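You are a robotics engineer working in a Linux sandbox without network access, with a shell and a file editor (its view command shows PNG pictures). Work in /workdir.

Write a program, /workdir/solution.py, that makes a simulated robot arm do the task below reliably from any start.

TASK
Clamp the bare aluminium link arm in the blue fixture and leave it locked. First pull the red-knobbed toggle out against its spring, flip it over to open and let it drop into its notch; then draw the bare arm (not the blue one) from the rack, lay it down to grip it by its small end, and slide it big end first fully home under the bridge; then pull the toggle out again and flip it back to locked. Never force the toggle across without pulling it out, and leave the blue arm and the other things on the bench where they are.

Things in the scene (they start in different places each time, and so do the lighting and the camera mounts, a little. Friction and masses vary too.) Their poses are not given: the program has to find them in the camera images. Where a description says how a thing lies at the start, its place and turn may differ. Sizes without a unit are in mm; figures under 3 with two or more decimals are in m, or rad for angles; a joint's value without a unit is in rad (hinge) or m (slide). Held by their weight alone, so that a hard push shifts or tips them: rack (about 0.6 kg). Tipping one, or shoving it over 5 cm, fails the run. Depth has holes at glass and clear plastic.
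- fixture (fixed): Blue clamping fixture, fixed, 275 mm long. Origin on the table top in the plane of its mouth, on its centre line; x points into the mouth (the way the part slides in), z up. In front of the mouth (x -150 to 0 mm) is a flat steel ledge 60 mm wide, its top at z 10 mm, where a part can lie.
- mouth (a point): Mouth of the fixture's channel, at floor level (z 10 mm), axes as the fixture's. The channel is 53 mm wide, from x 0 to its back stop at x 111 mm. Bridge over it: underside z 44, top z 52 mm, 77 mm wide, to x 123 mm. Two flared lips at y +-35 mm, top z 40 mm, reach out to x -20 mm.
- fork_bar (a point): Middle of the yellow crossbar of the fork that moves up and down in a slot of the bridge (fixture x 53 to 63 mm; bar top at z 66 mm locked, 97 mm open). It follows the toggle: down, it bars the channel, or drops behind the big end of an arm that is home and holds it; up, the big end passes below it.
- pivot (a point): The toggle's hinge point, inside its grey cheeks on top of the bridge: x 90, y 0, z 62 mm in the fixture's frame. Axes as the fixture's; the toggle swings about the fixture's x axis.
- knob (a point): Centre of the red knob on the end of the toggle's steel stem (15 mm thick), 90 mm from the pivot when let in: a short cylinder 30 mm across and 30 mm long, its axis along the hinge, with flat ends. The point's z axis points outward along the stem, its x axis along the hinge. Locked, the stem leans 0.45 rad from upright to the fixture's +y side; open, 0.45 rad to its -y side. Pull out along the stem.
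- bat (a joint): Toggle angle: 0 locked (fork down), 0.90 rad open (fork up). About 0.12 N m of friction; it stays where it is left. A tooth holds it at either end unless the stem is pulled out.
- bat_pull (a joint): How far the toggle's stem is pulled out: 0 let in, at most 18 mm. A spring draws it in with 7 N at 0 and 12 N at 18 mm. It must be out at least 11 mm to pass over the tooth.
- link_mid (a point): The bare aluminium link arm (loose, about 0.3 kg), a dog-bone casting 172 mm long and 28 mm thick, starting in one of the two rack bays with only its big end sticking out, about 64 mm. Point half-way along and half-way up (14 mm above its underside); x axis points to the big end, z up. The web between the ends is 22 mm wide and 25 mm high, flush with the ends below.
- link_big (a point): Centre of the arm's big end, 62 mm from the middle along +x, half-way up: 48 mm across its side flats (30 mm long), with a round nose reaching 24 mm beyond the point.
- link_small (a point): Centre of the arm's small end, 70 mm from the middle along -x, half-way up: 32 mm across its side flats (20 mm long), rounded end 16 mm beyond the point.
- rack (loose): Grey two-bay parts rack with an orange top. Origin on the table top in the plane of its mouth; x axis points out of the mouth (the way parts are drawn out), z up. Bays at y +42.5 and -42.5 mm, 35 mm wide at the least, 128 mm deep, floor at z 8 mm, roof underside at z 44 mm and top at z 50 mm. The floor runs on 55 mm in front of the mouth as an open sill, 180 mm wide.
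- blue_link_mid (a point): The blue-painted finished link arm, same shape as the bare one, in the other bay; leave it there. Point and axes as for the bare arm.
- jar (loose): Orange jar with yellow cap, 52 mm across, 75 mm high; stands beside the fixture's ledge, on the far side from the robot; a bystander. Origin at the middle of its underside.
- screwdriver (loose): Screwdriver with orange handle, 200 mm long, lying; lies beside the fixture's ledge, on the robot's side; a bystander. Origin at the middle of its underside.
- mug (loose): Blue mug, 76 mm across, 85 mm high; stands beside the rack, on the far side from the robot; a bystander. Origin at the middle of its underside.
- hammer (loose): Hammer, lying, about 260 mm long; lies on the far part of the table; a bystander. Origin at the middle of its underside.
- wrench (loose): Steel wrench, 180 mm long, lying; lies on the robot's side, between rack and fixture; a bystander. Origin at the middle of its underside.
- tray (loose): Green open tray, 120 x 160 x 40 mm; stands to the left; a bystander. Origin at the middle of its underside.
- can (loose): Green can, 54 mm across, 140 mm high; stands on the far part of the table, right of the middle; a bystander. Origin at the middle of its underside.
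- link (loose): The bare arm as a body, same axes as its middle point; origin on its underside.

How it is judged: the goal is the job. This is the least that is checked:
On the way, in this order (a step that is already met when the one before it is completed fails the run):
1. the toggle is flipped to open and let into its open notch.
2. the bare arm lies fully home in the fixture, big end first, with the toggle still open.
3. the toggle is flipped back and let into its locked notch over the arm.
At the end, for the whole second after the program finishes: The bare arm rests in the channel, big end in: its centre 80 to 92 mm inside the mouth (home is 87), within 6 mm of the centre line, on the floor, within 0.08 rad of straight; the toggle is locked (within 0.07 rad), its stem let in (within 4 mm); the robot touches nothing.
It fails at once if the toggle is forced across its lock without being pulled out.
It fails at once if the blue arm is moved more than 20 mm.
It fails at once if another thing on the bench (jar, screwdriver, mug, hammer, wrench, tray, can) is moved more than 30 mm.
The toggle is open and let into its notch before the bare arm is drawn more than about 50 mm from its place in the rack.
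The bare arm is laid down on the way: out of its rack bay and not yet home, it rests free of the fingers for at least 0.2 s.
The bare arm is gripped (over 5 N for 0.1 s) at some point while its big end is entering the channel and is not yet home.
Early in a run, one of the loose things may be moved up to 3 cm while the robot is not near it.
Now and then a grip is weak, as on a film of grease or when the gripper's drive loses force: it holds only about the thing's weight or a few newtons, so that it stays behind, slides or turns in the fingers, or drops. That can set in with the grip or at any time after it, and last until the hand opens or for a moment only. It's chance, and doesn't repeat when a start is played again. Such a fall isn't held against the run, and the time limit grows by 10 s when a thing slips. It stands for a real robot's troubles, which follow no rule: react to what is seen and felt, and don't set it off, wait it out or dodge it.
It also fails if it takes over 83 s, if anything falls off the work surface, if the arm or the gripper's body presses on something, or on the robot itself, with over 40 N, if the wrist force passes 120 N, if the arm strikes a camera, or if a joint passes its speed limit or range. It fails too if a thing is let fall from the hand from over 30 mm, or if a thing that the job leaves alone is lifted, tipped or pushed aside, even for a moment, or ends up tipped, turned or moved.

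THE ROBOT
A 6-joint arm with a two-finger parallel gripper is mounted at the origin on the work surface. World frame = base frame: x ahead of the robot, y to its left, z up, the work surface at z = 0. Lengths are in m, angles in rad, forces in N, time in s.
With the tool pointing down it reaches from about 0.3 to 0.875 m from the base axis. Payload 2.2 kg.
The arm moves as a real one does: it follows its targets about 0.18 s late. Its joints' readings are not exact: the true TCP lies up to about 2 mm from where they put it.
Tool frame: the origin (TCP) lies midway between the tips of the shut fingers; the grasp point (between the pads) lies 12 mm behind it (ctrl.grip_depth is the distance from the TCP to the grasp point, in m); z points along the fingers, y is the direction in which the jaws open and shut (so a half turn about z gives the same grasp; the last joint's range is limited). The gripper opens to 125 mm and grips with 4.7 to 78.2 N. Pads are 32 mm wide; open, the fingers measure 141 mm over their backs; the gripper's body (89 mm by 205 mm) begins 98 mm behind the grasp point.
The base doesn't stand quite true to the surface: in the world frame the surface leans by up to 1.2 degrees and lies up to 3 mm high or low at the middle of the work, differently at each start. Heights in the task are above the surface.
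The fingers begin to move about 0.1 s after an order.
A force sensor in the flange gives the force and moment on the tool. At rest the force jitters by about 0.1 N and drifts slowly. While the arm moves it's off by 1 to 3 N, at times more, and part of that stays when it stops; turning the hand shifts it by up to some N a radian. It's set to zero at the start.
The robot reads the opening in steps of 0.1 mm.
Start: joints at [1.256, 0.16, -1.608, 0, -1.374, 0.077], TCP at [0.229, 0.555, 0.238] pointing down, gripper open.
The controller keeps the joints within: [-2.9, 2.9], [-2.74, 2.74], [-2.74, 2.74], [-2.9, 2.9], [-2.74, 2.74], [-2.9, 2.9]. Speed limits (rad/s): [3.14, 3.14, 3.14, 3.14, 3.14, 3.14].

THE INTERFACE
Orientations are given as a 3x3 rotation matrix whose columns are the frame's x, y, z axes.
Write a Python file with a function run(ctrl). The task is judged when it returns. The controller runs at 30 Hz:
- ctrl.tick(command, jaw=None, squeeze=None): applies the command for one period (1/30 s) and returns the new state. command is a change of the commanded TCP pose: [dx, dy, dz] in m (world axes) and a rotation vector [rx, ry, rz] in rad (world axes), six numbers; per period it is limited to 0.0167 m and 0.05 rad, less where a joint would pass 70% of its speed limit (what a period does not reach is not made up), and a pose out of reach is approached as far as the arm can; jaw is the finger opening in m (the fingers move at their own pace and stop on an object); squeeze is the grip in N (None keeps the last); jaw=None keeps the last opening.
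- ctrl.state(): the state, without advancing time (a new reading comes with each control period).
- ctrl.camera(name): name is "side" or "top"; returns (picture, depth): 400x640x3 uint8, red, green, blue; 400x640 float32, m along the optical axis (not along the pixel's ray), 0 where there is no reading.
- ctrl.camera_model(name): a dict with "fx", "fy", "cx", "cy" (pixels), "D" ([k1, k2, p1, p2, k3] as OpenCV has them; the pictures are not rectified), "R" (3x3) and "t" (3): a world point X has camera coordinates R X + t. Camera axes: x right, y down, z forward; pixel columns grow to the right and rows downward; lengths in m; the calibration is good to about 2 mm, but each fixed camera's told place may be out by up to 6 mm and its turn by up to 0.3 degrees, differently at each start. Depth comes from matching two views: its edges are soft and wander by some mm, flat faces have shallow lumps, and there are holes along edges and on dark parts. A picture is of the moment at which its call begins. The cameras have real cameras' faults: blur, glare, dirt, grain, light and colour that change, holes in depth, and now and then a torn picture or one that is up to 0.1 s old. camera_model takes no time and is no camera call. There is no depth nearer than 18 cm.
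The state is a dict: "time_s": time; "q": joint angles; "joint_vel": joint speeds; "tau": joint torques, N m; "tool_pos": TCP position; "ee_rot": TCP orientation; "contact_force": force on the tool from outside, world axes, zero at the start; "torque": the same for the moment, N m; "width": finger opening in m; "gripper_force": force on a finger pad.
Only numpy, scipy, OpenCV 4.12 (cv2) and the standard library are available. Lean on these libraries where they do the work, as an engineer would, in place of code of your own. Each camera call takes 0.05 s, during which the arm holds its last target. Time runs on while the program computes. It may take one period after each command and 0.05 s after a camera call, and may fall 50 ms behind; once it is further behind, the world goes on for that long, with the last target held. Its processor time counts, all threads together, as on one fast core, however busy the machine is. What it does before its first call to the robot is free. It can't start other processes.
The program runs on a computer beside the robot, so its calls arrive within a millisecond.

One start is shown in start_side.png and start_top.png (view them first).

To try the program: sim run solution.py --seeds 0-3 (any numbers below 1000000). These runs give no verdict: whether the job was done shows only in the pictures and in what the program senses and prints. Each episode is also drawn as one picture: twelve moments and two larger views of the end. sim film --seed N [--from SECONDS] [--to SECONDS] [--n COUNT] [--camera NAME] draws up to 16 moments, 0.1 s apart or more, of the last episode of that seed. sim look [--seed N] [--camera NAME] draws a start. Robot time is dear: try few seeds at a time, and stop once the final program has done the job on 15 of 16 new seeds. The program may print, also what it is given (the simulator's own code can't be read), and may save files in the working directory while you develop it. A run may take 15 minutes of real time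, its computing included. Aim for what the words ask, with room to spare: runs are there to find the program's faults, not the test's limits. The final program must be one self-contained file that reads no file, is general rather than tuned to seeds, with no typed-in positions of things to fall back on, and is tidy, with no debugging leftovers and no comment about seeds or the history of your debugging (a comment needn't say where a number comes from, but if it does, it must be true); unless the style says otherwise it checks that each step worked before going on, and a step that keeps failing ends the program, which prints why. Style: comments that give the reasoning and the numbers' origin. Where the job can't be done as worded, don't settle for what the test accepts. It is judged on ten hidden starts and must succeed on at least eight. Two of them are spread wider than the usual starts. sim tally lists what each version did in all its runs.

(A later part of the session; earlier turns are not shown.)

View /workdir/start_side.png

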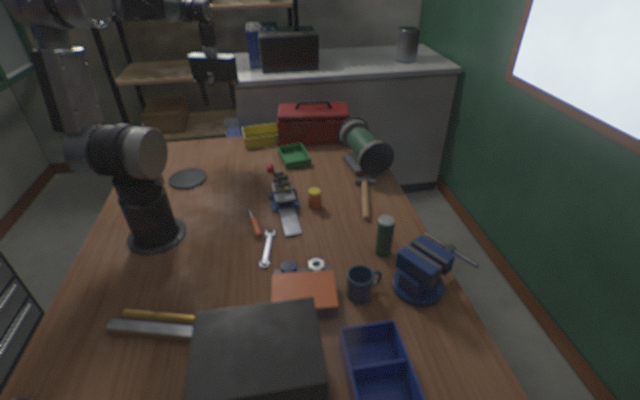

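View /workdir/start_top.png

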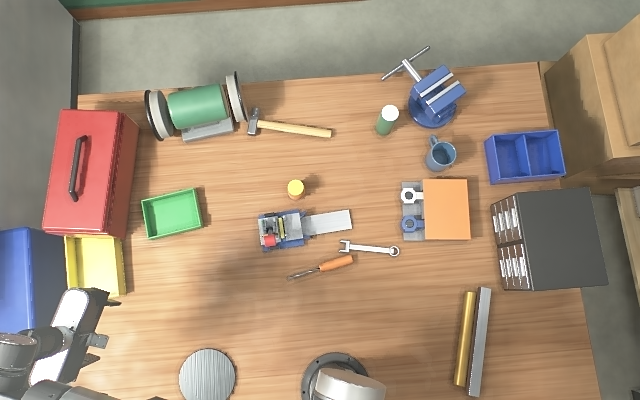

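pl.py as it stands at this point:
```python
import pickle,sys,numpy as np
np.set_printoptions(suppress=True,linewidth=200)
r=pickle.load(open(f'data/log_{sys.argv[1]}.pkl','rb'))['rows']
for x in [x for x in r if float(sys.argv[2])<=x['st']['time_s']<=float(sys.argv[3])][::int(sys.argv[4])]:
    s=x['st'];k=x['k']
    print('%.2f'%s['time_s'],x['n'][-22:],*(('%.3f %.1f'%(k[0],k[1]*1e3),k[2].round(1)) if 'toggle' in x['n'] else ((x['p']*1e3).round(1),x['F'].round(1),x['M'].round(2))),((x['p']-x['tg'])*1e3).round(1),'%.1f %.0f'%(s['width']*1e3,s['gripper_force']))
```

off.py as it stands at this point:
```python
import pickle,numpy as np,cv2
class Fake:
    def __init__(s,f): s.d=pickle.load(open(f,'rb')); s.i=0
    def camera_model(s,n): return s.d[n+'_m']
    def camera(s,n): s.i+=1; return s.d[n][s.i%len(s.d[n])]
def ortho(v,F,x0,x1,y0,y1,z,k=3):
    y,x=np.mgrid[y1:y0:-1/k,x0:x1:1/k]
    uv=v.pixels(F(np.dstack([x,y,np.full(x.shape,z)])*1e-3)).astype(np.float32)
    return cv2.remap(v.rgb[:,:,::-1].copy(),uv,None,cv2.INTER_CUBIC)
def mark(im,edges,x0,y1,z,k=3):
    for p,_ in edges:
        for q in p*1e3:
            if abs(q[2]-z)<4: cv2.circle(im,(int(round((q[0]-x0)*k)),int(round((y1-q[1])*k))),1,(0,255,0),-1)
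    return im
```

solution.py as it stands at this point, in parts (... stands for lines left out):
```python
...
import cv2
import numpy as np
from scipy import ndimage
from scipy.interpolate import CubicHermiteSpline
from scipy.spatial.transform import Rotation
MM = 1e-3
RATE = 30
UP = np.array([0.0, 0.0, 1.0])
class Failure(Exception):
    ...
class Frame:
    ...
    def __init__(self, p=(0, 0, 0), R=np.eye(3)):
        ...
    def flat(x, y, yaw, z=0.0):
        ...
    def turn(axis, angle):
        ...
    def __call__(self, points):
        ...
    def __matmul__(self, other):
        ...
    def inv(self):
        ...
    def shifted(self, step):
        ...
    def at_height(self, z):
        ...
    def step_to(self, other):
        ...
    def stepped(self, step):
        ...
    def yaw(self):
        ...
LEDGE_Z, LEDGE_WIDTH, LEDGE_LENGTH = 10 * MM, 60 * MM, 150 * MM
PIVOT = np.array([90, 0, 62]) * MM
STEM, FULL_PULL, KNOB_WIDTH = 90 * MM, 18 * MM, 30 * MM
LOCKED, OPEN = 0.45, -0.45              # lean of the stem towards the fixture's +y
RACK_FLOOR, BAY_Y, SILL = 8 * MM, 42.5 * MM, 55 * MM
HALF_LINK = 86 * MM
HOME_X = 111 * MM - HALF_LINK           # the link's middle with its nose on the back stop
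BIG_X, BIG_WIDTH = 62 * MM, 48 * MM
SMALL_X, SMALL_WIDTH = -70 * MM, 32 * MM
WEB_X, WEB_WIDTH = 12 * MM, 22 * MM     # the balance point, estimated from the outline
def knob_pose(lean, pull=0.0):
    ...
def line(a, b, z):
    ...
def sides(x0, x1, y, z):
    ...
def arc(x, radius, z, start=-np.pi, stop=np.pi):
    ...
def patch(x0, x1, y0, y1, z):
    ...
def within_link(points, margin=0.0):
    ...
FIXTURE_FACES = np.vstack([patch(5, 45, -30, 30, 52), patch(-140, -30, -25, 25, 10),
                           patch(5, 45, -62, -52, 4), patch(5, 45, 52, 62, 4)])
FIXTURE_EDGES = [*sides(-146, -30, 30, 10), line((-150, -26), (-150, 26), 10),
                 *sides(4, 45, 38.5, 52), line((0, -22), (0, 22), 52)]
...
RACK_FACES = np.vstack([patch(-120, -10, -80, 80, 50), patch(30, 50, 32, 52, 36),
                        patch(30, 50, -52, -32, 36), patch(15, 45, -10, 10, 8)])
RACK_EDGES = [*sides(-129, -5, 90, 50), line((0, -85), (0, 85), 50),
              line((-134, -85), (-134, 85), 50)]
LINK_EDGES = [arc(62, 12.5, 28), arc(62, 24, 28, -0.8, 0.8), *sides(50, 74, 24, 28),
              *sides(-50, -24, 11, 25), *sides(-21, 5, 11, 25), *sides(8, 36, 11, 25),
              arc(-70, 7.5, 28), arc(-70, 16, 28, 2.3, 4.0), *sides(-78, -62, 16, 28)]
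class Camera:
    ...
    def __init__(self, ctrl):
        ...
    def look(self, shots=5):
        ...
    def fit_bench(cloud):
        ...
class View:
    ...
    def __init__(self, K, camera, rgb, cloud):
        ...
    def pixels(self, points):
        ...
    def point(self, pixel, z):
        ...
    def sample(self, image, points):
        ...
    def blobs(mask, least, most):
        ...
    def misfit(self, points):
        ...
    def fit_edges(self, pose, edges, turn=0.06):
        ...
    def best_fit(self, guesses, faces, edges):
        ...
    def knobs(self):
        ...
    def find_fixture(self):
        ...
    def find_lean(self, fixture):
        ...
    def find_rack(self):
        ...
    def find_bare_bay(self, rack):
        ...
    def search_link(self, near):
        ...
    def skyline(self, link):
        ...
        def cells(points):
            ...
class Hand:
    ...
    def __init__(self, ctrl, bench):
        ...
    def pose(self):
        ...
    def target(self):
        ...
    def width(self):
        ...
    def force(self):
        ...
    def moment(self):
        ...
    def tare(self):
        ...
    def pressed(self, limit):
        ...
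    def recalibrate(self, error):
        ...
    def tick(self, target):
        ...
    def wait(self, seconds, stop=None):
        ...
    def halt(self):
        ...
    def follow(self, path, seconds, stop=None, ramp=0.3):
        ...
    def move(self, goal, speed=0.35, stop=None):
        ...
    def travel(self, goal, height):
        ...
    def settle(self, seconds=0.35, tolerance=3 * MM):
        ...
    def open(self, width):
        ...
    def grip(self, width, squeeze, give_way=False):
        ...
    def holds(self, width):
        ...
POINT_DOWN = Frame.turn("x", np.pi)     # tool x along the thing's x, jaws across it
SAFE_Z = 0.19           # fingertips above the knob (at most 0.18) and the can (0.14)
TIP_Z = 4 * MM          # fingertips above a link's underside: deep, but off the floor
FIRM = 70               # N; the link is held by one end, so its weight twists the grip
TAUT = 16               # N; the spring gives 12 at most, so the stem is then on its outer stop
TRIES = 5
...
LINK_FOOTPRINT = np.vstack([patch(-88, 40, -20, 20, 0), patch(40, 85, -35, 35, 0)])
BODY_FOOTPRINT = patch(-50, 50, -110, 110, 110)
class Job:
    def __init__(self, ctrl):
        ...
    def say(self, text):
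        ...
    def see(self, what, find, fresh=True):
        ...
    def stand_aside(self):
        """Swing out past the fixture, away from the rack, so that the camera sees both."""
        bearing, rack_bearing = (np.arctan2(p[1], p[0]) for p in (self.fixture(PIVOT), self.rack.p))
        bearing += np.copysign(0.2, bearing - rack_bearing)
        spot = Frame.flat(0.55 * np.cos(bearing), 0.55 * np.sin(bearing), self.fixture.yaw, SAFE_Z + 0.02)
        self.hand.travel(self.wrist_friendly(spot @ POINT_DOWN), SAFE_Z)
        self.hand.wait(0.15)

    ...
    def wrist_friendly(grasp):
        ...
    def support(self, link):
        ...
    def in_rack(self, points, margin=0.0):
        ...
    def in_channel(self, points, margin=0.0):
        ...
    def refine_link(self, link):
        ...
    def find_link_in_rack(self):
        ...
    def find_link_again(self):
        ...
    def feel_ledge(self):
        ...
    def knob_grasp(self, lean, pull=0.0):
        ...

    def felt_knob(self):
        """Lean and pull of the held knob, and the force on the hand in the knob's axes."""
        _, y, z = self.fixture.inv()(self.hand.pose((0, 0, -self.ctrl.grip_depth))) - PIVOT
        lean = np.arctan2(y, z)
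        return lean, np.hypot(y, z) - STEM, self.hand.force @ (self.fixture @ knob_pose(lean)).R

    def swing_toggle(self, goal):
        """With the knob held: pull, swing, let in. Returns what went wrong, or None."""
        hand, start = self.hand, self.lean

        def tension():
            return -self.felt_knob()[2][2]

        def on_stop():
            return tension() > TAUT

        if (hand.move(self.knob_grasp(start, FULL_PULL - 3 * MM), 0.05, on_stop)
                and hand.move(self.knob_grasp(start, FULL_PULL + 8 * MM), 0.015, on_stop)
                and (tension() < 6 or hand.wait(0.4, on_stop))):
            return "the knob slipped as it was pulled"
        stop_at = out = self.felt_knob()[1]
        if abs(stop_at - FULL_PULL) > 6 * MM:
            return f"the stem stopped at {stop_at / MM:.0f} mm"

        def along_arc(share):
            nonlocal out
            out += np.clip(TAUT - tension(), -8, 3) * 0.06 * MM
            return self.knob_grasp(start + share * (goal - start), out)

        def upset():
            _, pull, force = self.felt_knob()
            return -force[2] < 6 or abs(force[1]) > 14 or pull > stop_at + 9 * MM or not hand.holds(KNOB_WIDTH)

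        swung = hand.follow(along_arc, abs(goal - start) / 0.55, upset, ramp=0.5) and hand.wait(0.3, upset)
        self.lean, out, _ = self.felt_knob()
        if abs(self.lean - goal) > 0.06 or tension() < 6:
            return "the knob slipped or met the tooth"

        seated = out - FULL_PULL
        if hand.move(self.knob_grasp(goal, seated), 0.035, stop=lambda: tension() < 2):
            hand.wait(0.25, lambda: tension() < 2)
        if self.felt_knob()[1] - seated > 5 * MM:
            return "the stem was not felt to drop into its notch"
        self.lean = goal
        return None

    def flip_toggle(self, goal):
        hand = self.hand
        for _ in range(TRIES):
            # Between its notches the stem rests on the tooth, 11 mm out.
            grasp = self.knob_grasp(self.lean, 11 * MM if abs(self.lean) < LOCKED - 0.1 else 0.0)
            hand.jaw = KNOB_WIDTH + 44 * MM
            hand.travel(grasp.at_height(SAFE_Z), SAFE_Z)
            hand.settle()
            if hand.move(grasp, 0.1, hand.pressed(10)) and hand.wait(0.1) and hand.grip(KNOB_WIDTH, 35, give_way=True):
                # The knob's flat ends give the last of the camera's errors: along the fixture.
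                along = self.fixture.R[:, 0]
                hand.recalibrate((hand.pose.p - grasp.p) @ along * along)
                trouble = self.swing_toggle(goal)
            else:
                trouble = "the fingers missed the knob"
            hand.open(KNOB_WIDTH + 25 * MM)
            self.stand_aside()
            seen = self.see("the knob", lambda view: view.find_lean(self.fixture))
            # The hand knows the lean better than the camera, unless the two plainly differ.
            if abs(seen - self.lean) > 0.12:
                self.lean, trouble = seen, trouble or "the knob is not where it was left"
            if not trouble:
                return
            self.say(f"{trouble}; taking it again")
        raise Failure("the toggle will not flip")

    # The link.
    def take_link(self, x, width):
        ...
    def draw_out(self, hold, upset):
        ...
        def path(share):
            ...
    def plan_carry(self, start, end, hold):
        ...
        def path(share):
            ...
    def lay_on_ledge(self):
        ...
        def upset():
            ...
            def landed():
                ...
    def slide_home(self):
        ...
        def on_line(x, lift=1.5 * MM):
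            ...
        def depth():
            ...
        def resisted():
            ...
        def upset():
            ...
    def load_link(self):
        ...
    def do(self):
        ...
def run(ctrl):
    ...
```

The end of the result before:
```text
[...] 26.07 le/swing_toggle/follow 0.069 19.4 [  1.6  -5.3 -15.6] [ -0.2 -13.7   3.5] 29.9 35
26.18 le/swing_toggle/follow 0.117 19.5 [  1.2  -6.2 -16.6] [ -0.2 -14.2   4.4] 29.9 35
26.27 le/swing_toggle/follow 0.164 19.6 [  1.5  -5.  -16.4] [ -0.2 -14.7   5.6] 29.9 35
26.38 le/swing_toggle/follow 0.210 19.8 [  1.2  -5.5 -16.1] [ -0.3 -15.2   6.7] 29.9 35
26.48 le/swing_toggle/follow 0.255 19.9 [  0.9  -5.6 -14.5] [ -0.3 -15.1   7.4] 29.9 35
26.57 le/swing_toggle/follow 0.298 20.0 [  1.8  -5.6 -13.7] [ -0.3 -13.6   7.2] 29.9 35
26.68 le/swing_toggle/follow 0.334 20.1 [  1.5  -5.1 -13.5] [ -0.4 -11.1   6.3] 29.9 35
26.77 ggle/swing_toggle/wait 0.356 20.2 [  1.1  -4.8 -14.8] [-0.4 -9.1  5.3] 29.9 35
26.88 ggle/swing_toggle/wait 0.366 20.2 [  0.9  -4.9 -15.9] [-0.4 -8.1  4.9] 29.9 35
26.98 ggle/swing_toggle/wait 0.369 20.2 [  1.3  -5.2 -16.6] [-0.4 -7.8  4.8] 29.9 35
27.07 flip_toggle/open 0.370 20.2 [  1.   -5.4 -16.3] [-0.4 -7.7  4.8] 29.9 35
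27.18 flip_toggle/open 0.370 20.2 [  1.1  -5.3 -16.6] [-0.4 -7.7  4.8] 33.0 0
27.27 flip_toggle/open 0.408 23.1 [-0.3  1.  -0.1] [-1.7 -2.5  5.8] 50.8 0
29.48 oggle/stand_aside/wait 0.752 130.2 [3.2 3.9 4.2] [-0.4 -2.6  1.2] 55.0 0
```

```bash
cd /workdir; cat > ed.py <<'E'
s=open('solution.py').read()
def rep(a,b):
    global s
    assert s.count(a)==1,a
    s=s.replace(a,b)
a=s.index('    def swing_toggle(');b=s.index('    def flip_toggle(')
s=s[:a]+'''    def swing_toggle(self, goal):
        """With the knob held: pull, swing, let in. Returns what went wrong, or None."""
        hand, start = self.hand, self.lean
        way = np.sign(goal)

        def tension():
            return -self.felt_knob()[2][2]

        def on_stop():
            return tension() > TAUT + 2

        def to_go():
            return way * (goal - self.felt_knob()[0])

        # The soft arm trails its target by some mm under load, so each target lies
        # beyond the true one and the move ends on what is measured.
        if (hand.move(self.knob_grasp(start, FULL_PULL - 2 * MM), 0.05, on_stop)
                and hand.move(self.knob_grasp(start, FULL_PULL + 12 * MM), 0.018, on_stop)
                and (tension() < SLACK or hand.wait(0.4, on_stop))):
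            return "the knob slipped as it was pulled"
        stop_at = self.felt_knob()[1]
        if abs(stop_at - FULL_PULL) > 5 * MM:
            return f"the stem's stop was felt at {stop_at / MM:.0f} mm"

        out = stop_at + 2 * MM
        beyond = goal + way * 0.2

        def along_arc(share):
            # Steer the radius to keep the stem on its stop, 7 mm clear of the
            # tooth, even if the knob creeps in the pads as it turns.
            nonlocal out
            sagging = self.felt_knob()[1] < stop_at - 1.5 * MM
            out += 0.06 * MM * (3 if sagging else np.clip(TAUT - tension(), -8, 3))
            return self.knob_grasp(start + share * (beyond - start), out)

        def slipped():
            return tension() < SLACK or self.felt_knob()[1] > stop_at + 9 * MM or not hand.holds(KNOB_WIDTH)

        def ended():
            # Hinge and pad friction drag with up to 9 N; more is the tooth or the end stop.
            return slipped() or to_go() < 0 or abs(self.felt_knob()[2][1]) > 14

        if hand.follow(along_arc, abs(beyond - start) / 0.55, ended, ramp=0.7):
            hand.wait(0.5, ended)
        self.lean = np.clip(self.felt_knob()[0], OPEN, LOCKED)
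        if slipped() or to_go() > 0.04:
            return "the knob slipped or stuck in mid-swing"

        # The spring pulls until the stem lands: on the tooth after 7 mm, in the notch after 18.
        seated = self.felt_knob()[1] - FULL_PULL

        def landed():
            return tension() < 2 or self.felt_knob()[1] < seated + 1.5 * MM

        if hand.move(self.knob_grasp(goal + way * 0.02, seated - 4 * MM), 0.035, landed):
            hand.wait(0.3, landed)
        if self.felt_knob()[1] > seated + 6 * MM:
            return "the stem was not felt to drop into its notch"
        self.lean = goal
        return None

'''+s[b:]
rep("TRIES = 5\n","SLACK = 6               # N; it gives 7 at least, so the knob is then slipping\nTRIES = 5\n")
rep("KNOB_WIDTH, 35,","KNOB_WIDTH, 40,")
rep('''        bearing += np.copysign(0.2, bearing - rack_bearing)
        spot = Frame.flat(0.55 * np.cos(bearing), 0.55 * np.sin(bearing), self.fixture.yaw, SAFE_Z + 0.02)
        self.hand.travel(self.wrist_friendly(spot @ POINT_DOWN), SAFE_Z)
''','''        bearing += np.copysign(0.3, bearing - rack_bearing)
        spot = 0.55 * np.cos(bearing), 0.55 * np.sin(bearing), SAFE_Z + 0.03
        self.hand.travel(Frame(spot, self.hand.target.R), SAFE_Z)
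''')
open('solution.py','w').write(s)
E
python3 ed.py; cat solution.py dbg.py > t.py; sim run t.py --seeds 1-4
```

```text
seed 1: ran (49.04 s, 0.38 s of it while the program computed)
  peaks (forces smoothed over 0.04 s; joint_speed as a share of its limit): {'wrist_N': 26.47, 'joint_speed': 0.59}
  printed:
       fix [0.478 0.168 0.   ] 1.32 rack [ 0.537 -0.2    0.   ] 1.66
       [5.6] halt [-64.6  -1.   11.9] F [ 2.9 -1.2 14.2] w 10.0
       [5.6] recal [0.  0.  1.9]
       [7.4] recal [ 5.1 -1.3 -0. ]
       [11.9] recal [-2.  -7.7 -0. ]
       [12.9] halt [ 89.6  47.1 148.4] F [  0.3 -10.7 -21.5] w 30.0 knob 0.449 18.7
       [15.2] halt [ 89.7 -51.9 149.9] F [ 1.1 11.8 -8.2] w 29.9 knob -0.483 22.2
       [16.1] halt [ 89.5 -43.4 134.6] F [-0.5  6.9 -5.7] w 29.9 knob -0.476 4.6
       lean seen -0.39
     18.1 s  toggle open
       [18.1] link in fix [-348.2 -196.4    8. ] 0.34 in rack [-22.  -42.5   8. ] -0.0 rack [ 536.8 -200.3] 1.658
       [24.4] carry z 26.1 len 197.0
     27.8 s  arm laid on the ledge
       [30.3] link in fix [-120.1    0.2   10. ] -0.002 in rack [258.4  67.1  10. ] -0.342 rack [ 537. -200.] 1.658
       [36.9] halt [-45.9   1.4  14.8] F [-11.   -1.2  -2. ] w 31.7
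     37.3 s  arm home
       [41.6] recal [-0. -0. -0.]
       [42.6] halt [ 89.6 -45.8 149.1] F [  2.6   4.2 -21.1] w 29.9 knob -0.436 18.8
       [45.0] halt [ 89.1  50.6 149.5] F [ -4.4 -16.2  -7.3] w 29.9 knob 0.474 21.3
       [45.8] halt [ 89.   41.7 134. ] F [-2.6 -4.6 -5.9] w 29.9 knob 0.463 3.3
       lean seen 0.45
     47.6 s  toggle locked
       final view:
       [47.6] link in fix [25.5  1.  10. ] -0.016 in rack [396.   19.3  10. ] -0.356 rack [ 537. -200.] 1.658
    log 48411 q [-0.2  -0.22 -2.21 -0.   -1.37 -1.86] [ 1.26  0.4  -1.62  0.14 -0.9   1.07]
seed 2: ran (49.93 s, 0.47 s of it while the program computed)
  peaks (forces smoothed over 0.04 s; joint_speed as a share of its limit): {'wrist_N': 26.35, 'joint_speed': 0.53}
  printed:
       fix [0.516 0.092 0.   ] 1.31 rack [ 0.543 -0.259  0.   ] 1.32
       [6.2] halt [-65.1  -0.9   5.2] F [ 0.2  3.  12. ] w 10.0
       [6.2] recal [-0.  -0.  -4.8]
       [8.0] recal [-8.   2.1  0. ]
       [12.5] recal [-0.5 -1.9 -0. ]
       [13.5] halt [ 89.7  46.9 148.5] F [ -0.2 -10.4 -20.8] w 30.0 knob 0.447 18.7
       [15.8] halt [ 89.9 -51.9 149.9] F [ 2.8 11.8 -7. ] w 29.9 knob -0.482 22.2
       [16.7] halt [ 89.7 -43.2 134.6] F [ 0.5  6.6 -5.4] w 29.9 knob -0.475 4.6
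       lean seen -0.45
     18.7 s  toggle open
       [18.8] link in fix [-353.7 -159.     8. ] 0.009 in rack [-22.1 -42.8   8. ] -0.004 rack [ 542.8 -258.6] 1.324
       [25.1] carry z 24.1 len 209.1
     28.6 s  arm laid on the ledge
       [31.0] link in fix [-120.6   -0.5   10. ] 0.008 in rack [213.2 112.5  10. ] -0.005 rack [ 542.5 -258.7] 1.324
       [37.7] halt [-45.4   0.7  15.2] F [-11.1  -1.4  -1. ] w 31.7
     38.1 s  arm home
       [42.4] recal [-0. -0. -0.]
       [43.4] halt [ 89.7 -45.8 149.2] F [  1.7   2.7 -21.4] w 29.9 knob -0.435 18.8
       [45.8] halt [ 89.2  50.  149.6] F [ -5.5 -13.8  -7. ] w 29.9 knob 0.469 21.1
       [46.6] halt [ 89.2  41.  134. ] F [-3.1 -4.3 -3.7] w 29.9 knob 0.457 3.1
       lean seen 0.43
     48.5 s  toggle locked
       final view:
       [48.5] link in fix [25.1  0.6 10. ] -0.01 in rack [358.9 111.7  10. ] -0.023 rack [ 542.5 -258.7] 1.324
    log 57440 q [-0.31 -0.21 -2.15 -0.   -1.37 -1.65] [ 1.26  0.45 -1.6   0.16 -0.88  0.97]
seed 3: ran (49.52 s, 0.48 s of it while the program computed)
  peaks (forces smoothed over 0.04 s; joint_speed as a share of its limit): {'wrist_N': 27.26, 'joint_speed': 0.51}
  printed:
       fix [0.514 0.04  0.   ] 1.61 rack [ 0.452 -0.351  0.   ] 1.56
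       [6.2] halt [-65.1  -0.8   8.5] F [ 1.2  1.2 21.4] w 10.0
       [6.2] recal [-0.  -0.  -1.5]
       [7.9] recal [-1.7 -0.1  0. ]
       [12.4] recal [-0.2  4.3  0. ]
       [13.3] halt [ 90.1  46.8 148.7] F [  1.   -9.3 -20.9] w 30.0 knob 0.446 18.8
       [15.7] halt [ 91.  -49.3 147.3] F [ 6.6 16.3 -3.7] w 29.9 knob -0.474 18.8
       [16.5] halt [ 90.8 -41.1 134.1] F [5.8 7.  6.9] w 29.9 knob -0.458 3.2
       lean seen -0.45
     18.5 s  toggle open
       [18.5] link in fix [-411.4   37.2    8. ] -0.057 in rack [-21.3 -42.5   8. ] 0.0 rack [ 452.7 -351. ] 1.558
       [24.9] carry z 25.2 len 171.7
       [27.7] halt [-59.3  -0.6  15.1] F [ 1.6  0.1 16.7] w 47.7
     27.9 s  arm laid on the ledge
       [30.5] link in fix [-120.3   -1.2   10. ] 0.011 in rack [271.7 -64.3  10. ] 0.068 rack [ 452.5 -351.2] 1.558
       [37.2] halt [-45.5  -0.2  15.8] F [-11.5  -0.5  -1.8] w 31.7
     37.6 s  arm home
       [41.9] recal [-0.   0.5  0. ]
       [42.9] halt [ 89.8 -45.7 149.2] F [  0.4   2.4 -21.4] w 30.0 knob -0.434 18.9
       [45.4] halt [ 89.9  49.1 149.1] F [ -1.8 -15.7  -6.6] w 29.9 knob 0.464 20.2
       [46.2] halt [ 90.   39.8 134. ] F [-0.4 -3.1 -0. ] w 29.9 knob 0.445 2.5
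       lean seen 0.41
     48.1 s  toggle locked
       final view:
       [48.1] link in fix [25.1 -0.2 10. ] 0.003 in rack [416.9 -55.   10. ] 0.06 rack [ 452.5 -351.2] 1.558
    log 08957 q [-0.49 -0.23 -2.08 -0.01 -1.37 -2.06] [ 1.26  0.34 -1.61  0.15 -0.87  0.61]
seed 4: ran (48.93 s, 0.4 s of it while the program computed)
  peaks (forces smoothed over 0.04 s; joint_speed as a share of its limit): {'wrist_N': 29.03, 'joint_speed': 0.51}
  printed:
       fix [0.424 0.125 0.   ] 1.57 rack [ 0.465 -0.24   0.   ] 1.34
       [5.7] halt [-64.9  -0.9   9. ] F [ 1.3 -0.7 12.3] w 10.0
       [5.7] recal [-0. -0. -1.]
       [7.4] recal [ 3.4 -0.  -0. ]
       [11.9] recal [0.  0.3 0. ]
       [13.0] halt [ 89.9  47.2 148.3] F [ -0.4 -12.8 -21.4] w 29.9 knob 0.45 18.6
       [15.3] halt [ 90.5 -50.8 149. ] F [ 4.6 11.4 -6.6] w 29.9 knob -0.478 20.9
       [16.2] halt [ 90.3 -42.3 133.9] F [ 4.   6.6 -3.3] w 29.9 knob -0.47 3.5
       lean seen -0.45
     18.1 s  toggle open
       [18.1] link in fix [-378.2    4.5    8. ] -0.232 in rack [-23.2  42.    8. ] -0.004 rack [ 464.9 -239.8] 1.342
       [24.5] carry z 24.1 len 140.3
     27.4 s  arm laid on the ledge
       [29.9] link in fix [-121.    -0.7   10. ] 0.011 in rack [228.9  94.3  10. ] 0.237 rack [ 464.6 -239.9] 1.344
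       [36.7] halt [-45.8   0.3  15.5] F [-11.9  -1.3  -0.1] w 31.7
     37.1 s  arm home
       [41.4] recal [0.  0.5 0. ]
       [42.4] halt [ 90.  -45.6 149.3] F [  1.7   2.1 -22.3] w 29.9 knob -0.433 18.9
       [44.8] halt [ 89.6  50.1 149.6] F [ -3.4 -13.2  -7.6] w 29.9 knob 0.47 21.1
       [45.6] halt [ 89.6  41.1 134.1] F [-2.2 -1.7  0.7] w 29.9 knob 0.458 3.2
       lean seen 0.43
     47.5 s  toggle locked
       final view:
       [47.5] link in fix [24.6  0.5 10. ] -0.008 in rack [370.5 128.1  10. ] 0.218 rack [ 464.6 -239.9] 1.344
    log 12711 q [-0.31 -0.29 -2.23 -0.01 -1.4  -1.64] [ 1.26  0.16 -1.61  0.14 -0.9   0.84]
seed 1 drawn, picture: /workdir/pics/film_13_1.png
seed 2 drawn, picture: /workdir/pics/film_13_2.png
seed 3 drawn, picture: /workdir/pics/film_13_3.png
seed 4 drawn, picture: /workdir/pics/film_13_4.png
4 run
```

View /workdir/pics/film_13_1.png

```bash
cd /workdir; python3 pl.py 08957 15.0 16.9 1;echo; python3 pl.py 48411 14.8 16.5 2; sim tally
cat > v4.py <<'E'
from solution import *; from off import *; import sys
rows=[]
for k in sys.argv[1:]:
    f=Fake(f'data/log_{k}.pkl'); f.i=-1; c=Camera(f); vs=[c.look() for _ in range(4)]; F=vs[0].find_fixture()
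    rows.append(np.hstack([ortho(v,F,55,125,-70,70,143) for v in vs]+[ortho(vs[2],F,-220,-20,-70,70,38),ortho(vs[3],F,-80,20,-70,70,38)]))
    print(k,[[(F.inv()(v.point(p,.143))[:2]*1e3).round(1) for p in v.knobs()] for v in vs])
cv2.imwrite('a.png',np.vstack(rows))
E
python3 v4.py 48411 57440 08957 12711
```

View /workdir/a.png

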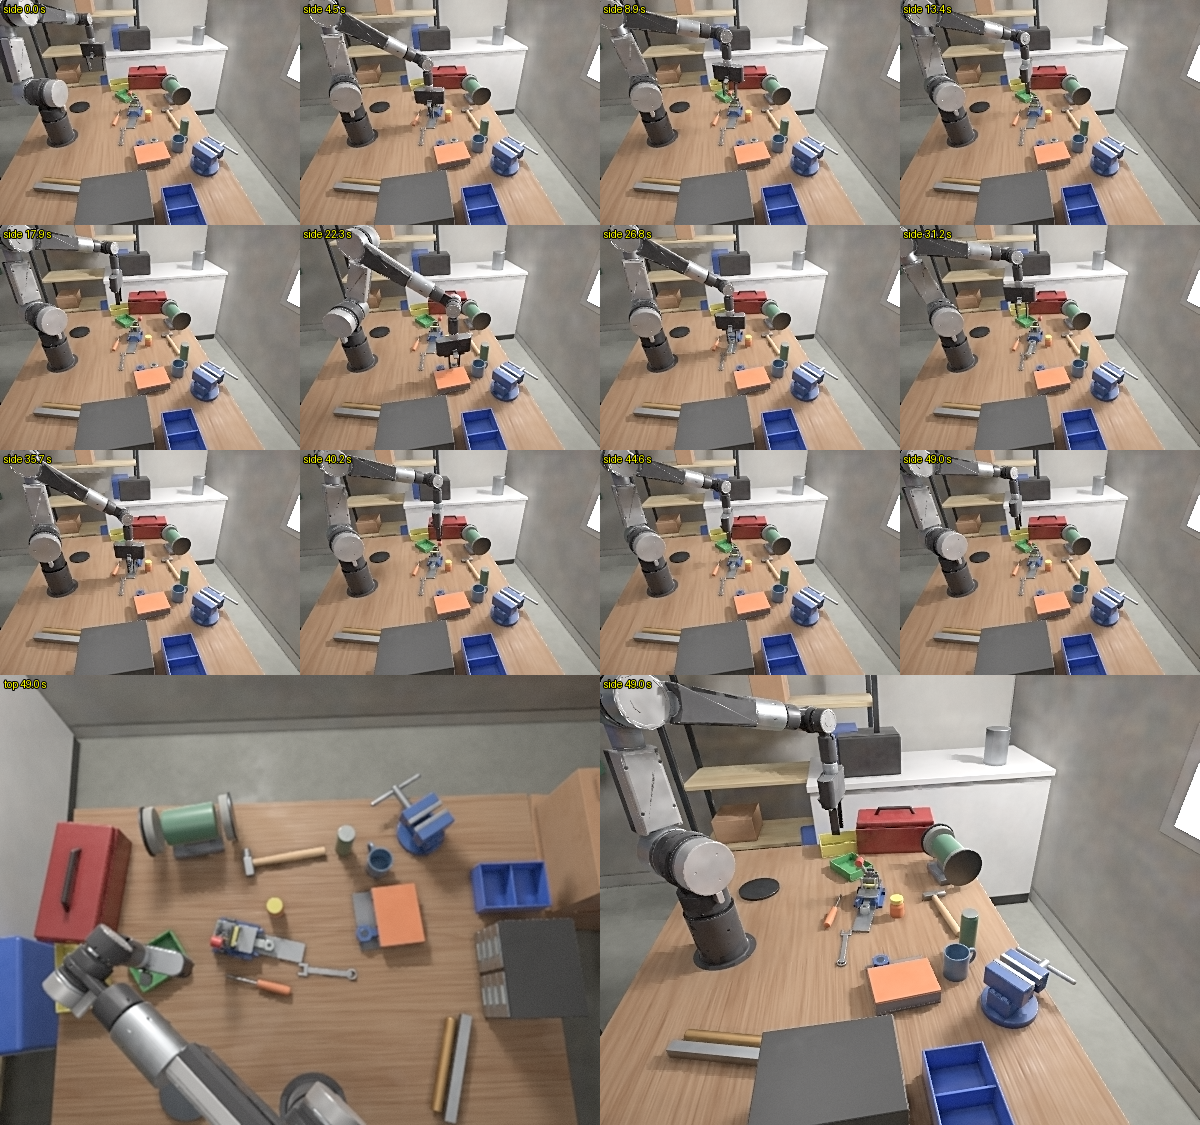

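```text
15.01 le/swing_toggle/follow -0.107 19.7 [  5.5   8.8 -12.6] [ 0.9 17.  -1.3] 29.9 40
15.04 le/swing_toggle/follow -0.124 19.7 [  5.1   8.8 -12.8] [ 0.9 17.2 -1.1] 29.9 40
15.07 le/swing_toggle/follow -0.142 19.7 [  4.6   9.  -12.9] [ 0.9 17.3 -0.9] 29.9 40
15.11 le/swing_toggle/follow -0.160 19.8 [  4.6   8.9 -12.6] [ 0.9 17.4 -0.8] 29.9 40
15.14 le/swing_toggle/follow -0.177 19.8 [  5.2   8.3 -12.1] [ 0.9 17.5 -0.6] 29.9 40
15.18 le/swing_toggle/follow -0.195 19.8 [  5.9   8.  -11.8] [ 0.9 17.6 -0.4] 29.9 40
15.21 le/swing_toggle/follow -0.212 19.8 [  5.9   8.  -11.6] [ 0.9 17.8 -0.3] 29.9 40
15.24 le/swing_toggle/follow -0.229 19.8 [  5.8   8.6 -11.9] [ 0.9 17.9 -0.1] 29.9 40
15.28 le/swing_toggle/follow -0.246 19.8 [  5.7   9.3 -12.3] [ 0.9 18.1  0.1] 29.9 40
15.31 le/swing_toggle/follow -0.263 19.8 [  5.5   9.2 -12.5] [ 0.9 18.3  0.3] 29.9 40
15.34 le/swing_toggle/follow -0.280 19.8 [  5.7   9.  -12.7] [ 0.9 18.5  0.5] 29.9 40
15.38 le/swing_toggle/follow -0.297 19.8 [  5.9   8.6 -12.6] [ 1.  18.7  0.7] 29.9 40
15.41 le/swing_toggle/follow -0.314 19.8 [  6.2   8.  -12.2] [ 1.  18.9  0.9] 29.9 40
15.44 le/swing_toggle/follow -0.330 19.7 [  6.4   7.9 -12.3] [ 0.9 19.2  1. ] 29.9 40
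15.47 le/swing_toggle/follow -0.348 19.7 [  5.8   8.5 -12.6] [ 1.  19.2  1.2] 29.9 40
15.51 le/swing_toggle/follow -0.367 19.7 [  5.8   8.5 -12.6] [ 1.  19.2  1.4] 29.9 40
15.54 le/swing_toggle/follow -0.385 19.8 [  6.3   7.8 -12.4] [ 1.  19.1  1.5] 29.9 40
15.57 le/swing_toggle/follow -0.404 19.8 [  6.    7.6 -12.2] [ 1.  18.9  1.6] 29.9 40
15.61 le/swing_toggle/follow -0.422 19.8 [  5.7   7.8 -12.5] [ 1.  18.7  1.7] 29.9 40
15.64 le/swing_toggle/follow -0.440 19.9 [  6.1   8.  -12.6] [ 1.  18.4  1.6] 29.9 40
15.68 g_toggle/follow/g/halt -0.458 19.9 [  6.4   7.9 -11.8] [ 1.  18.   1.5] 29.9 40
15.71 g_toggle/follow/g/halt -0.470 19.6 [  6.6   9.2 -10.9] [ 0.5  8.  -0.1] 29.9 40
15.74 ing_toggle/move/follow -0.474 18.8 [  6.6  12.8 -10.7] [-0.  -1.  -1.8] 29.9 40
15.78 ing_toggle/move/follow -0.476 17.6 [  6.5  15.3 -10.8] [-0.  -0.7 -2.7] 29.9 40
15.81 ing_toggle/move/follow -0.475 16.5 [  6.4  13.9 -11.7] [-0.1 -0.2 -3.1] 29.9 40
15.84 ing_toggle/move/follow -0.473 16.5 [  5.8  10.8 -12.8] [-0.1 -0.4 -2.2] 29.9 40
15.88 ing_toggle/move/follow -0.471 17.4 [  5.3   8.5 -12.4] [-0.  -1.1 -0.2] 29.9 40
15.91 ing_toggle/move/follow -0.468 18.1 [  5.    6.6 -11.5] [-0.  -1.7  1.6] 29.9 40
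15.94 ing_toggle/move/follow -0.466 18.2 [  5.    4.4 -11.2] [ 0.  -2.   2.9] 29.9 40
15.97 ing_toggle/move/follow -0.465 17.9 [  5.    2.2 -11. ] [ 0.  -2.2  3.8] 29.9 40
16.01 ing_toggle/move/follow -0.463 17.3 [  4.6   0.8 -10.9] [ 0.1 -2.3  4.3] 29.9 40
16.04 ing_toggle/move/follow -0.462 16.5 [  4.5   0.4 -10.8] [ 0.1 -2.3  4.7] 29.9 40
16.07 ing_toggle/move/follow -0.462 15.5 [  4.5   0.8 -10.9] [ 0.2 -2.2  4.9] 29.9 40
16.11 ing_toggle/move/follow -0.461 14.5 [  4.7   0.8 -11.4] [ 0.2 -2.1  5.1] 29.9 40
16.14 ing_toggle/move/follow -0.460 13.4 [  4.9   0.6 -11.4] [ 0.2 -2.1  5.2] 29.9 40
16.18 ing_toggle/move/follow -0.460 12.3 [  4.6   0.9 -10.4] [ 0.3 -2.   5.3] 29.9 40
16.21 ing_toggle/move/follow -0.459 11.2 [ 4.2  0.9 -9.6] [ 0.3 -1.9  5.4] 29.9 40
16.24 ing_toggle/move/follow -0.459 10.2 [ 4.3  0.6 -9. ] [ 0.4 -1.9  5.5] 29.9 40
16.27 ing_toggle/move/follow -0.458 9.1 [ 4.7  1.1 -8.2] [ 0.4 -1.8  5.6] 29.9 40
16.31 ing_toggle/move/follow -0.458 8.0 [ 4.8  1.5 -7.9] [ 0.5 -1.8  5.7] 29.9 40
16.34 ing_toggle/move/follow -0.458 6.9 [ 5.   1.9 -7.7] [ 0.5 -1.7  5.8] 29.9 40
16.38 ing_toggle/move/follow -0.457 5.8 [ 5.   2.1 -7.6] [ 0.6 -1.7  5.9] 29.9 40
16.41 ing_toggle/move/follow -0.457 4.7 [ 4.8  2.6 -7.4] [ 0.6 -1.6  6. ] 29.9 40
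16.44 ing_toggle/move/follow -0.456 3.6 [ 4.9  3.6 -7.1] [ 0.7 -1.5  5.9] 29.9 40
16.48 ing_toggle/move/follow -0.459 3.2 [ 6.1  4.7 -4.2] [ 0.8 -1.8  6.1] 29.9 40
16.51 gle/move/follow/g/halt -0.458 3.2 [6.7 7.  1.2] [ 0.8 -1.8  6.2] 29.9 40
16.54 flip_toggle/open -0.458 3.2 [5.8 9.3 3.1] [ 0. -0.  0.] 29.9 40
16.57 flip_toggle/open -0.462 3.2 [5.5 9.7 4. ] [ 0.1 -0.4 -0.2] 29.9 40
16.61 flip_toggle/open -0.461 3.2 [5.5 8.8 3.6] [ 0.1 -0.3 -0.1] 29.9 40
16.64 flip_toggle/open -0.462 3.2 [5.6 8.  2.2] [ 0.  -0.4 -0.1] 33.1 0
16.68 flip_toggle/open -0.481 4.5 [1.6 3.2 1.5] [-1.5 -2.6  0.2] 39.2 0
16.71 flip_toggle/open -0.488 6.0 [-2.  -0.   0.4] [-2.1 -3.9  1.2] 46.6 0
16.74 flip_toggle/open -0.494 7.5 [-1.2  0.3  0.9] [-1.9 -5.2  2.2] 50.8 0
16.77 flip_toggle/open -0.492 8.0 [-0.7 -0.4  1.5] [-1.3 -5.2  2.8] 52.9 0
16.81 ide/travel/move/follow -0.489 7.7 [ 0.3 -0.1  0.8] [-0.9 -4.8  2.7] 53.9 0
16.84 ide/travel/move/follow -0.483 7.0 [ 0.5 -0.2 -0.1] [-1.1 -3.9  2.2] 54.5 0
16.88 ide/travel/move/follow -0.477 6.2 [ 0.  -0.2 -0.6] [-1.3 -3.1  1. ] 54.7 0

14.80 le/swing_toggle/follow -0.258 21.1 [  0.4   7.3 -13.4] [-0.4 13.5  2.6] 29.9 40
14.87 le/swing_toggle/follow -0.293 21.2 [  0.6   6.9 -13.1] [-0.4 13.7  3. ] 29.9 40
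14.93 le/swing_toggle/follow -0.327 21.4 [  0.5   7.2 -13. ] [-0.4 13.9  3.4] 29.9 40
15.00 le/swing_toggle/follow -0.360 21.6 [  0.8   7.3 -13. ] [-0.4 14.1  3.8] 29.9 40
15.07 le/swing_toggle/follow -0.396 21.8 [  0.6   6.5 -12.6] [-0.3 14.1  4.2] 29.9 40
15.13 le/swing_toggle/follow -0.432 22.0 [  0.7   7.  -12.7] [-0.3 13.8  4.4] 29.9 40
15.20 g_toggle/follow/g/halt -0.467 22.2 [  0.9   6.8 -13.1] [-0.3 13.2  4.4] 29.9 40
15.27 ing_toggle/move/follow -0.487 21.5 [  1.8  10.2 -12.2] [-0.  -1.7 -1.5] 29.9 40
15.33 ing_toggle/move/follow -0.487 19.9 [  2.6  12.3 -13.9] [-0.1 -1.7 -1.4] 29.9 40
15.40 ing_toggle/move/follow -0.483 21.9 [  0.5   7.2 -13.1] [ 0.  -3.2  2.6] 29.9 40
15.47 ing_toggle/move/follow -0.479 22.0 [  0.2   4.1 -14.2] [-0.1 -3.9  4.9] 29.9 40
15.53 ing_toggle/move/follow -0.478 21.2 [  0.4   1.2 -12.3] [-0.2 -4.4  6.4] 29.9 40
15.60 ing_toggle/move/follow -0.477 19.4 [  0.7   1.2 -12.2] [-0.2 -4.6  6.9] 29.9 40
15.67 ing_toggle/move/follow -0.477 17.2 [  0.2   1.2 -11.9] [-0.3 -4.6  7.1] 29.9 40
15.73 ing_toggle/move/follow -0.477 15.2 [  0.2   1.4 -11.3] [-0.3 -4.6  7.3] 29.9 40
15.80 ing_toggle/move/follow -0.477 13.1 [  1.1   1.6 -10.8] [-0.4 -4.7  7.6] 29.9 40
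15.87 ing_toggle/move/follow -0.477 11.0 [ 0.3  1.9 -9.9] [-0.4 -4.7  7.8] 29.9 40
15.93 ing_toggle/move/follow -0.477 8.8 [-0.2  2.6 -9.3] [-0.5 -4.4  7.3] 29.9 40
16.00 ggle/swing_toggle/wait -0.476 6.8 [ 0.   3.3 -8.1] [-0.5 -3.5  5.6] 29.9 40
16.07 ing_toggle/wait/g/halt -0.476 5.1 [-0.6  3.3 -8.1] [-0.5 -2.8  4.1] 29.9 40
16.13 flip_toggle/open -0.476 4.4 [-0.4  3.3 -7.9] [-0.   0.4 -0.7] 29.9 40
16.20 flip_toggle/open -0.476 4.5 [-0.1  3.5 -8. ] [-0.   0.3 -0.6] 33.0 0
16.27 flip_toggle/open -0.507 9.8 [ 0.6 -0.5 -1.2] [ 1.4 -5.   2.7] 46.6 0
16.33 flip_toggle/open -0.512 13.1 [1.2 0.5 1.5] [ 2.7 -7.   5.3] 52.9 0
16.40 ide/travel/move/follow -0.505 10.9 [ 0.7  0.1 -0.3] [ 1.9 -5.3  3.6] 54.5 0
16.47 ide/travel/move/follow -0.497 10.1 [-0.2  0.2 -0.8] [ 1.4 -4.3  0.7] 54.9 0
version 1, cap.py: 6 runs, on seeds 0-5; peak wrist force 0 N, highest fall 0 mm, largest shift of a thing to be left alone 0 mm
version 2, e1.py: 1 runs, on seeds 0; peak wrist force 20 N, highest fall 0 mm, largest shift of a thing to be left alone 0 mm
version 3, t.py: 1 runs, on seeds 0; peak wrist force 50 N, highest fall 0 mm, largest shift of a thing to be left alone 0 mm
version 4, t.py: 1 runs, on seeds 0; peak wrist force 23 N, highest fall 0 mm, largest shift of a thing to be left alone 0 mm
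version 5, t.py: 4 runs, on seeds 1-4; peak wrist force 29 N, highest fall 0 mm, largest shift of a thing to be left alone 0 mm
The program as it stands hasn't run.
Traceback (most recent call last):
  File "/workdir/v4.py", line 5, in <module>
    rows.append(np.hstack([ortho(v,F,55,125,-70,70,143) for v in vs]+[ortho(vs[2],F,-220,-20,-70,70,38),ortho(vs[3],F,-80,20,-70,70,38)]))
                           ~~~~~^^^^^^^^^^^^^^^^^^^^^^^
  File "/workdir/off.py", line 9, in ortho
    return cv2.remap(v.rgb[:,:,::-1].copy(),uv,None,cv2.INTER_CUBIC)
                     ^^^^^
AttributeError: 'View' object has no attribute 'rgb'
```

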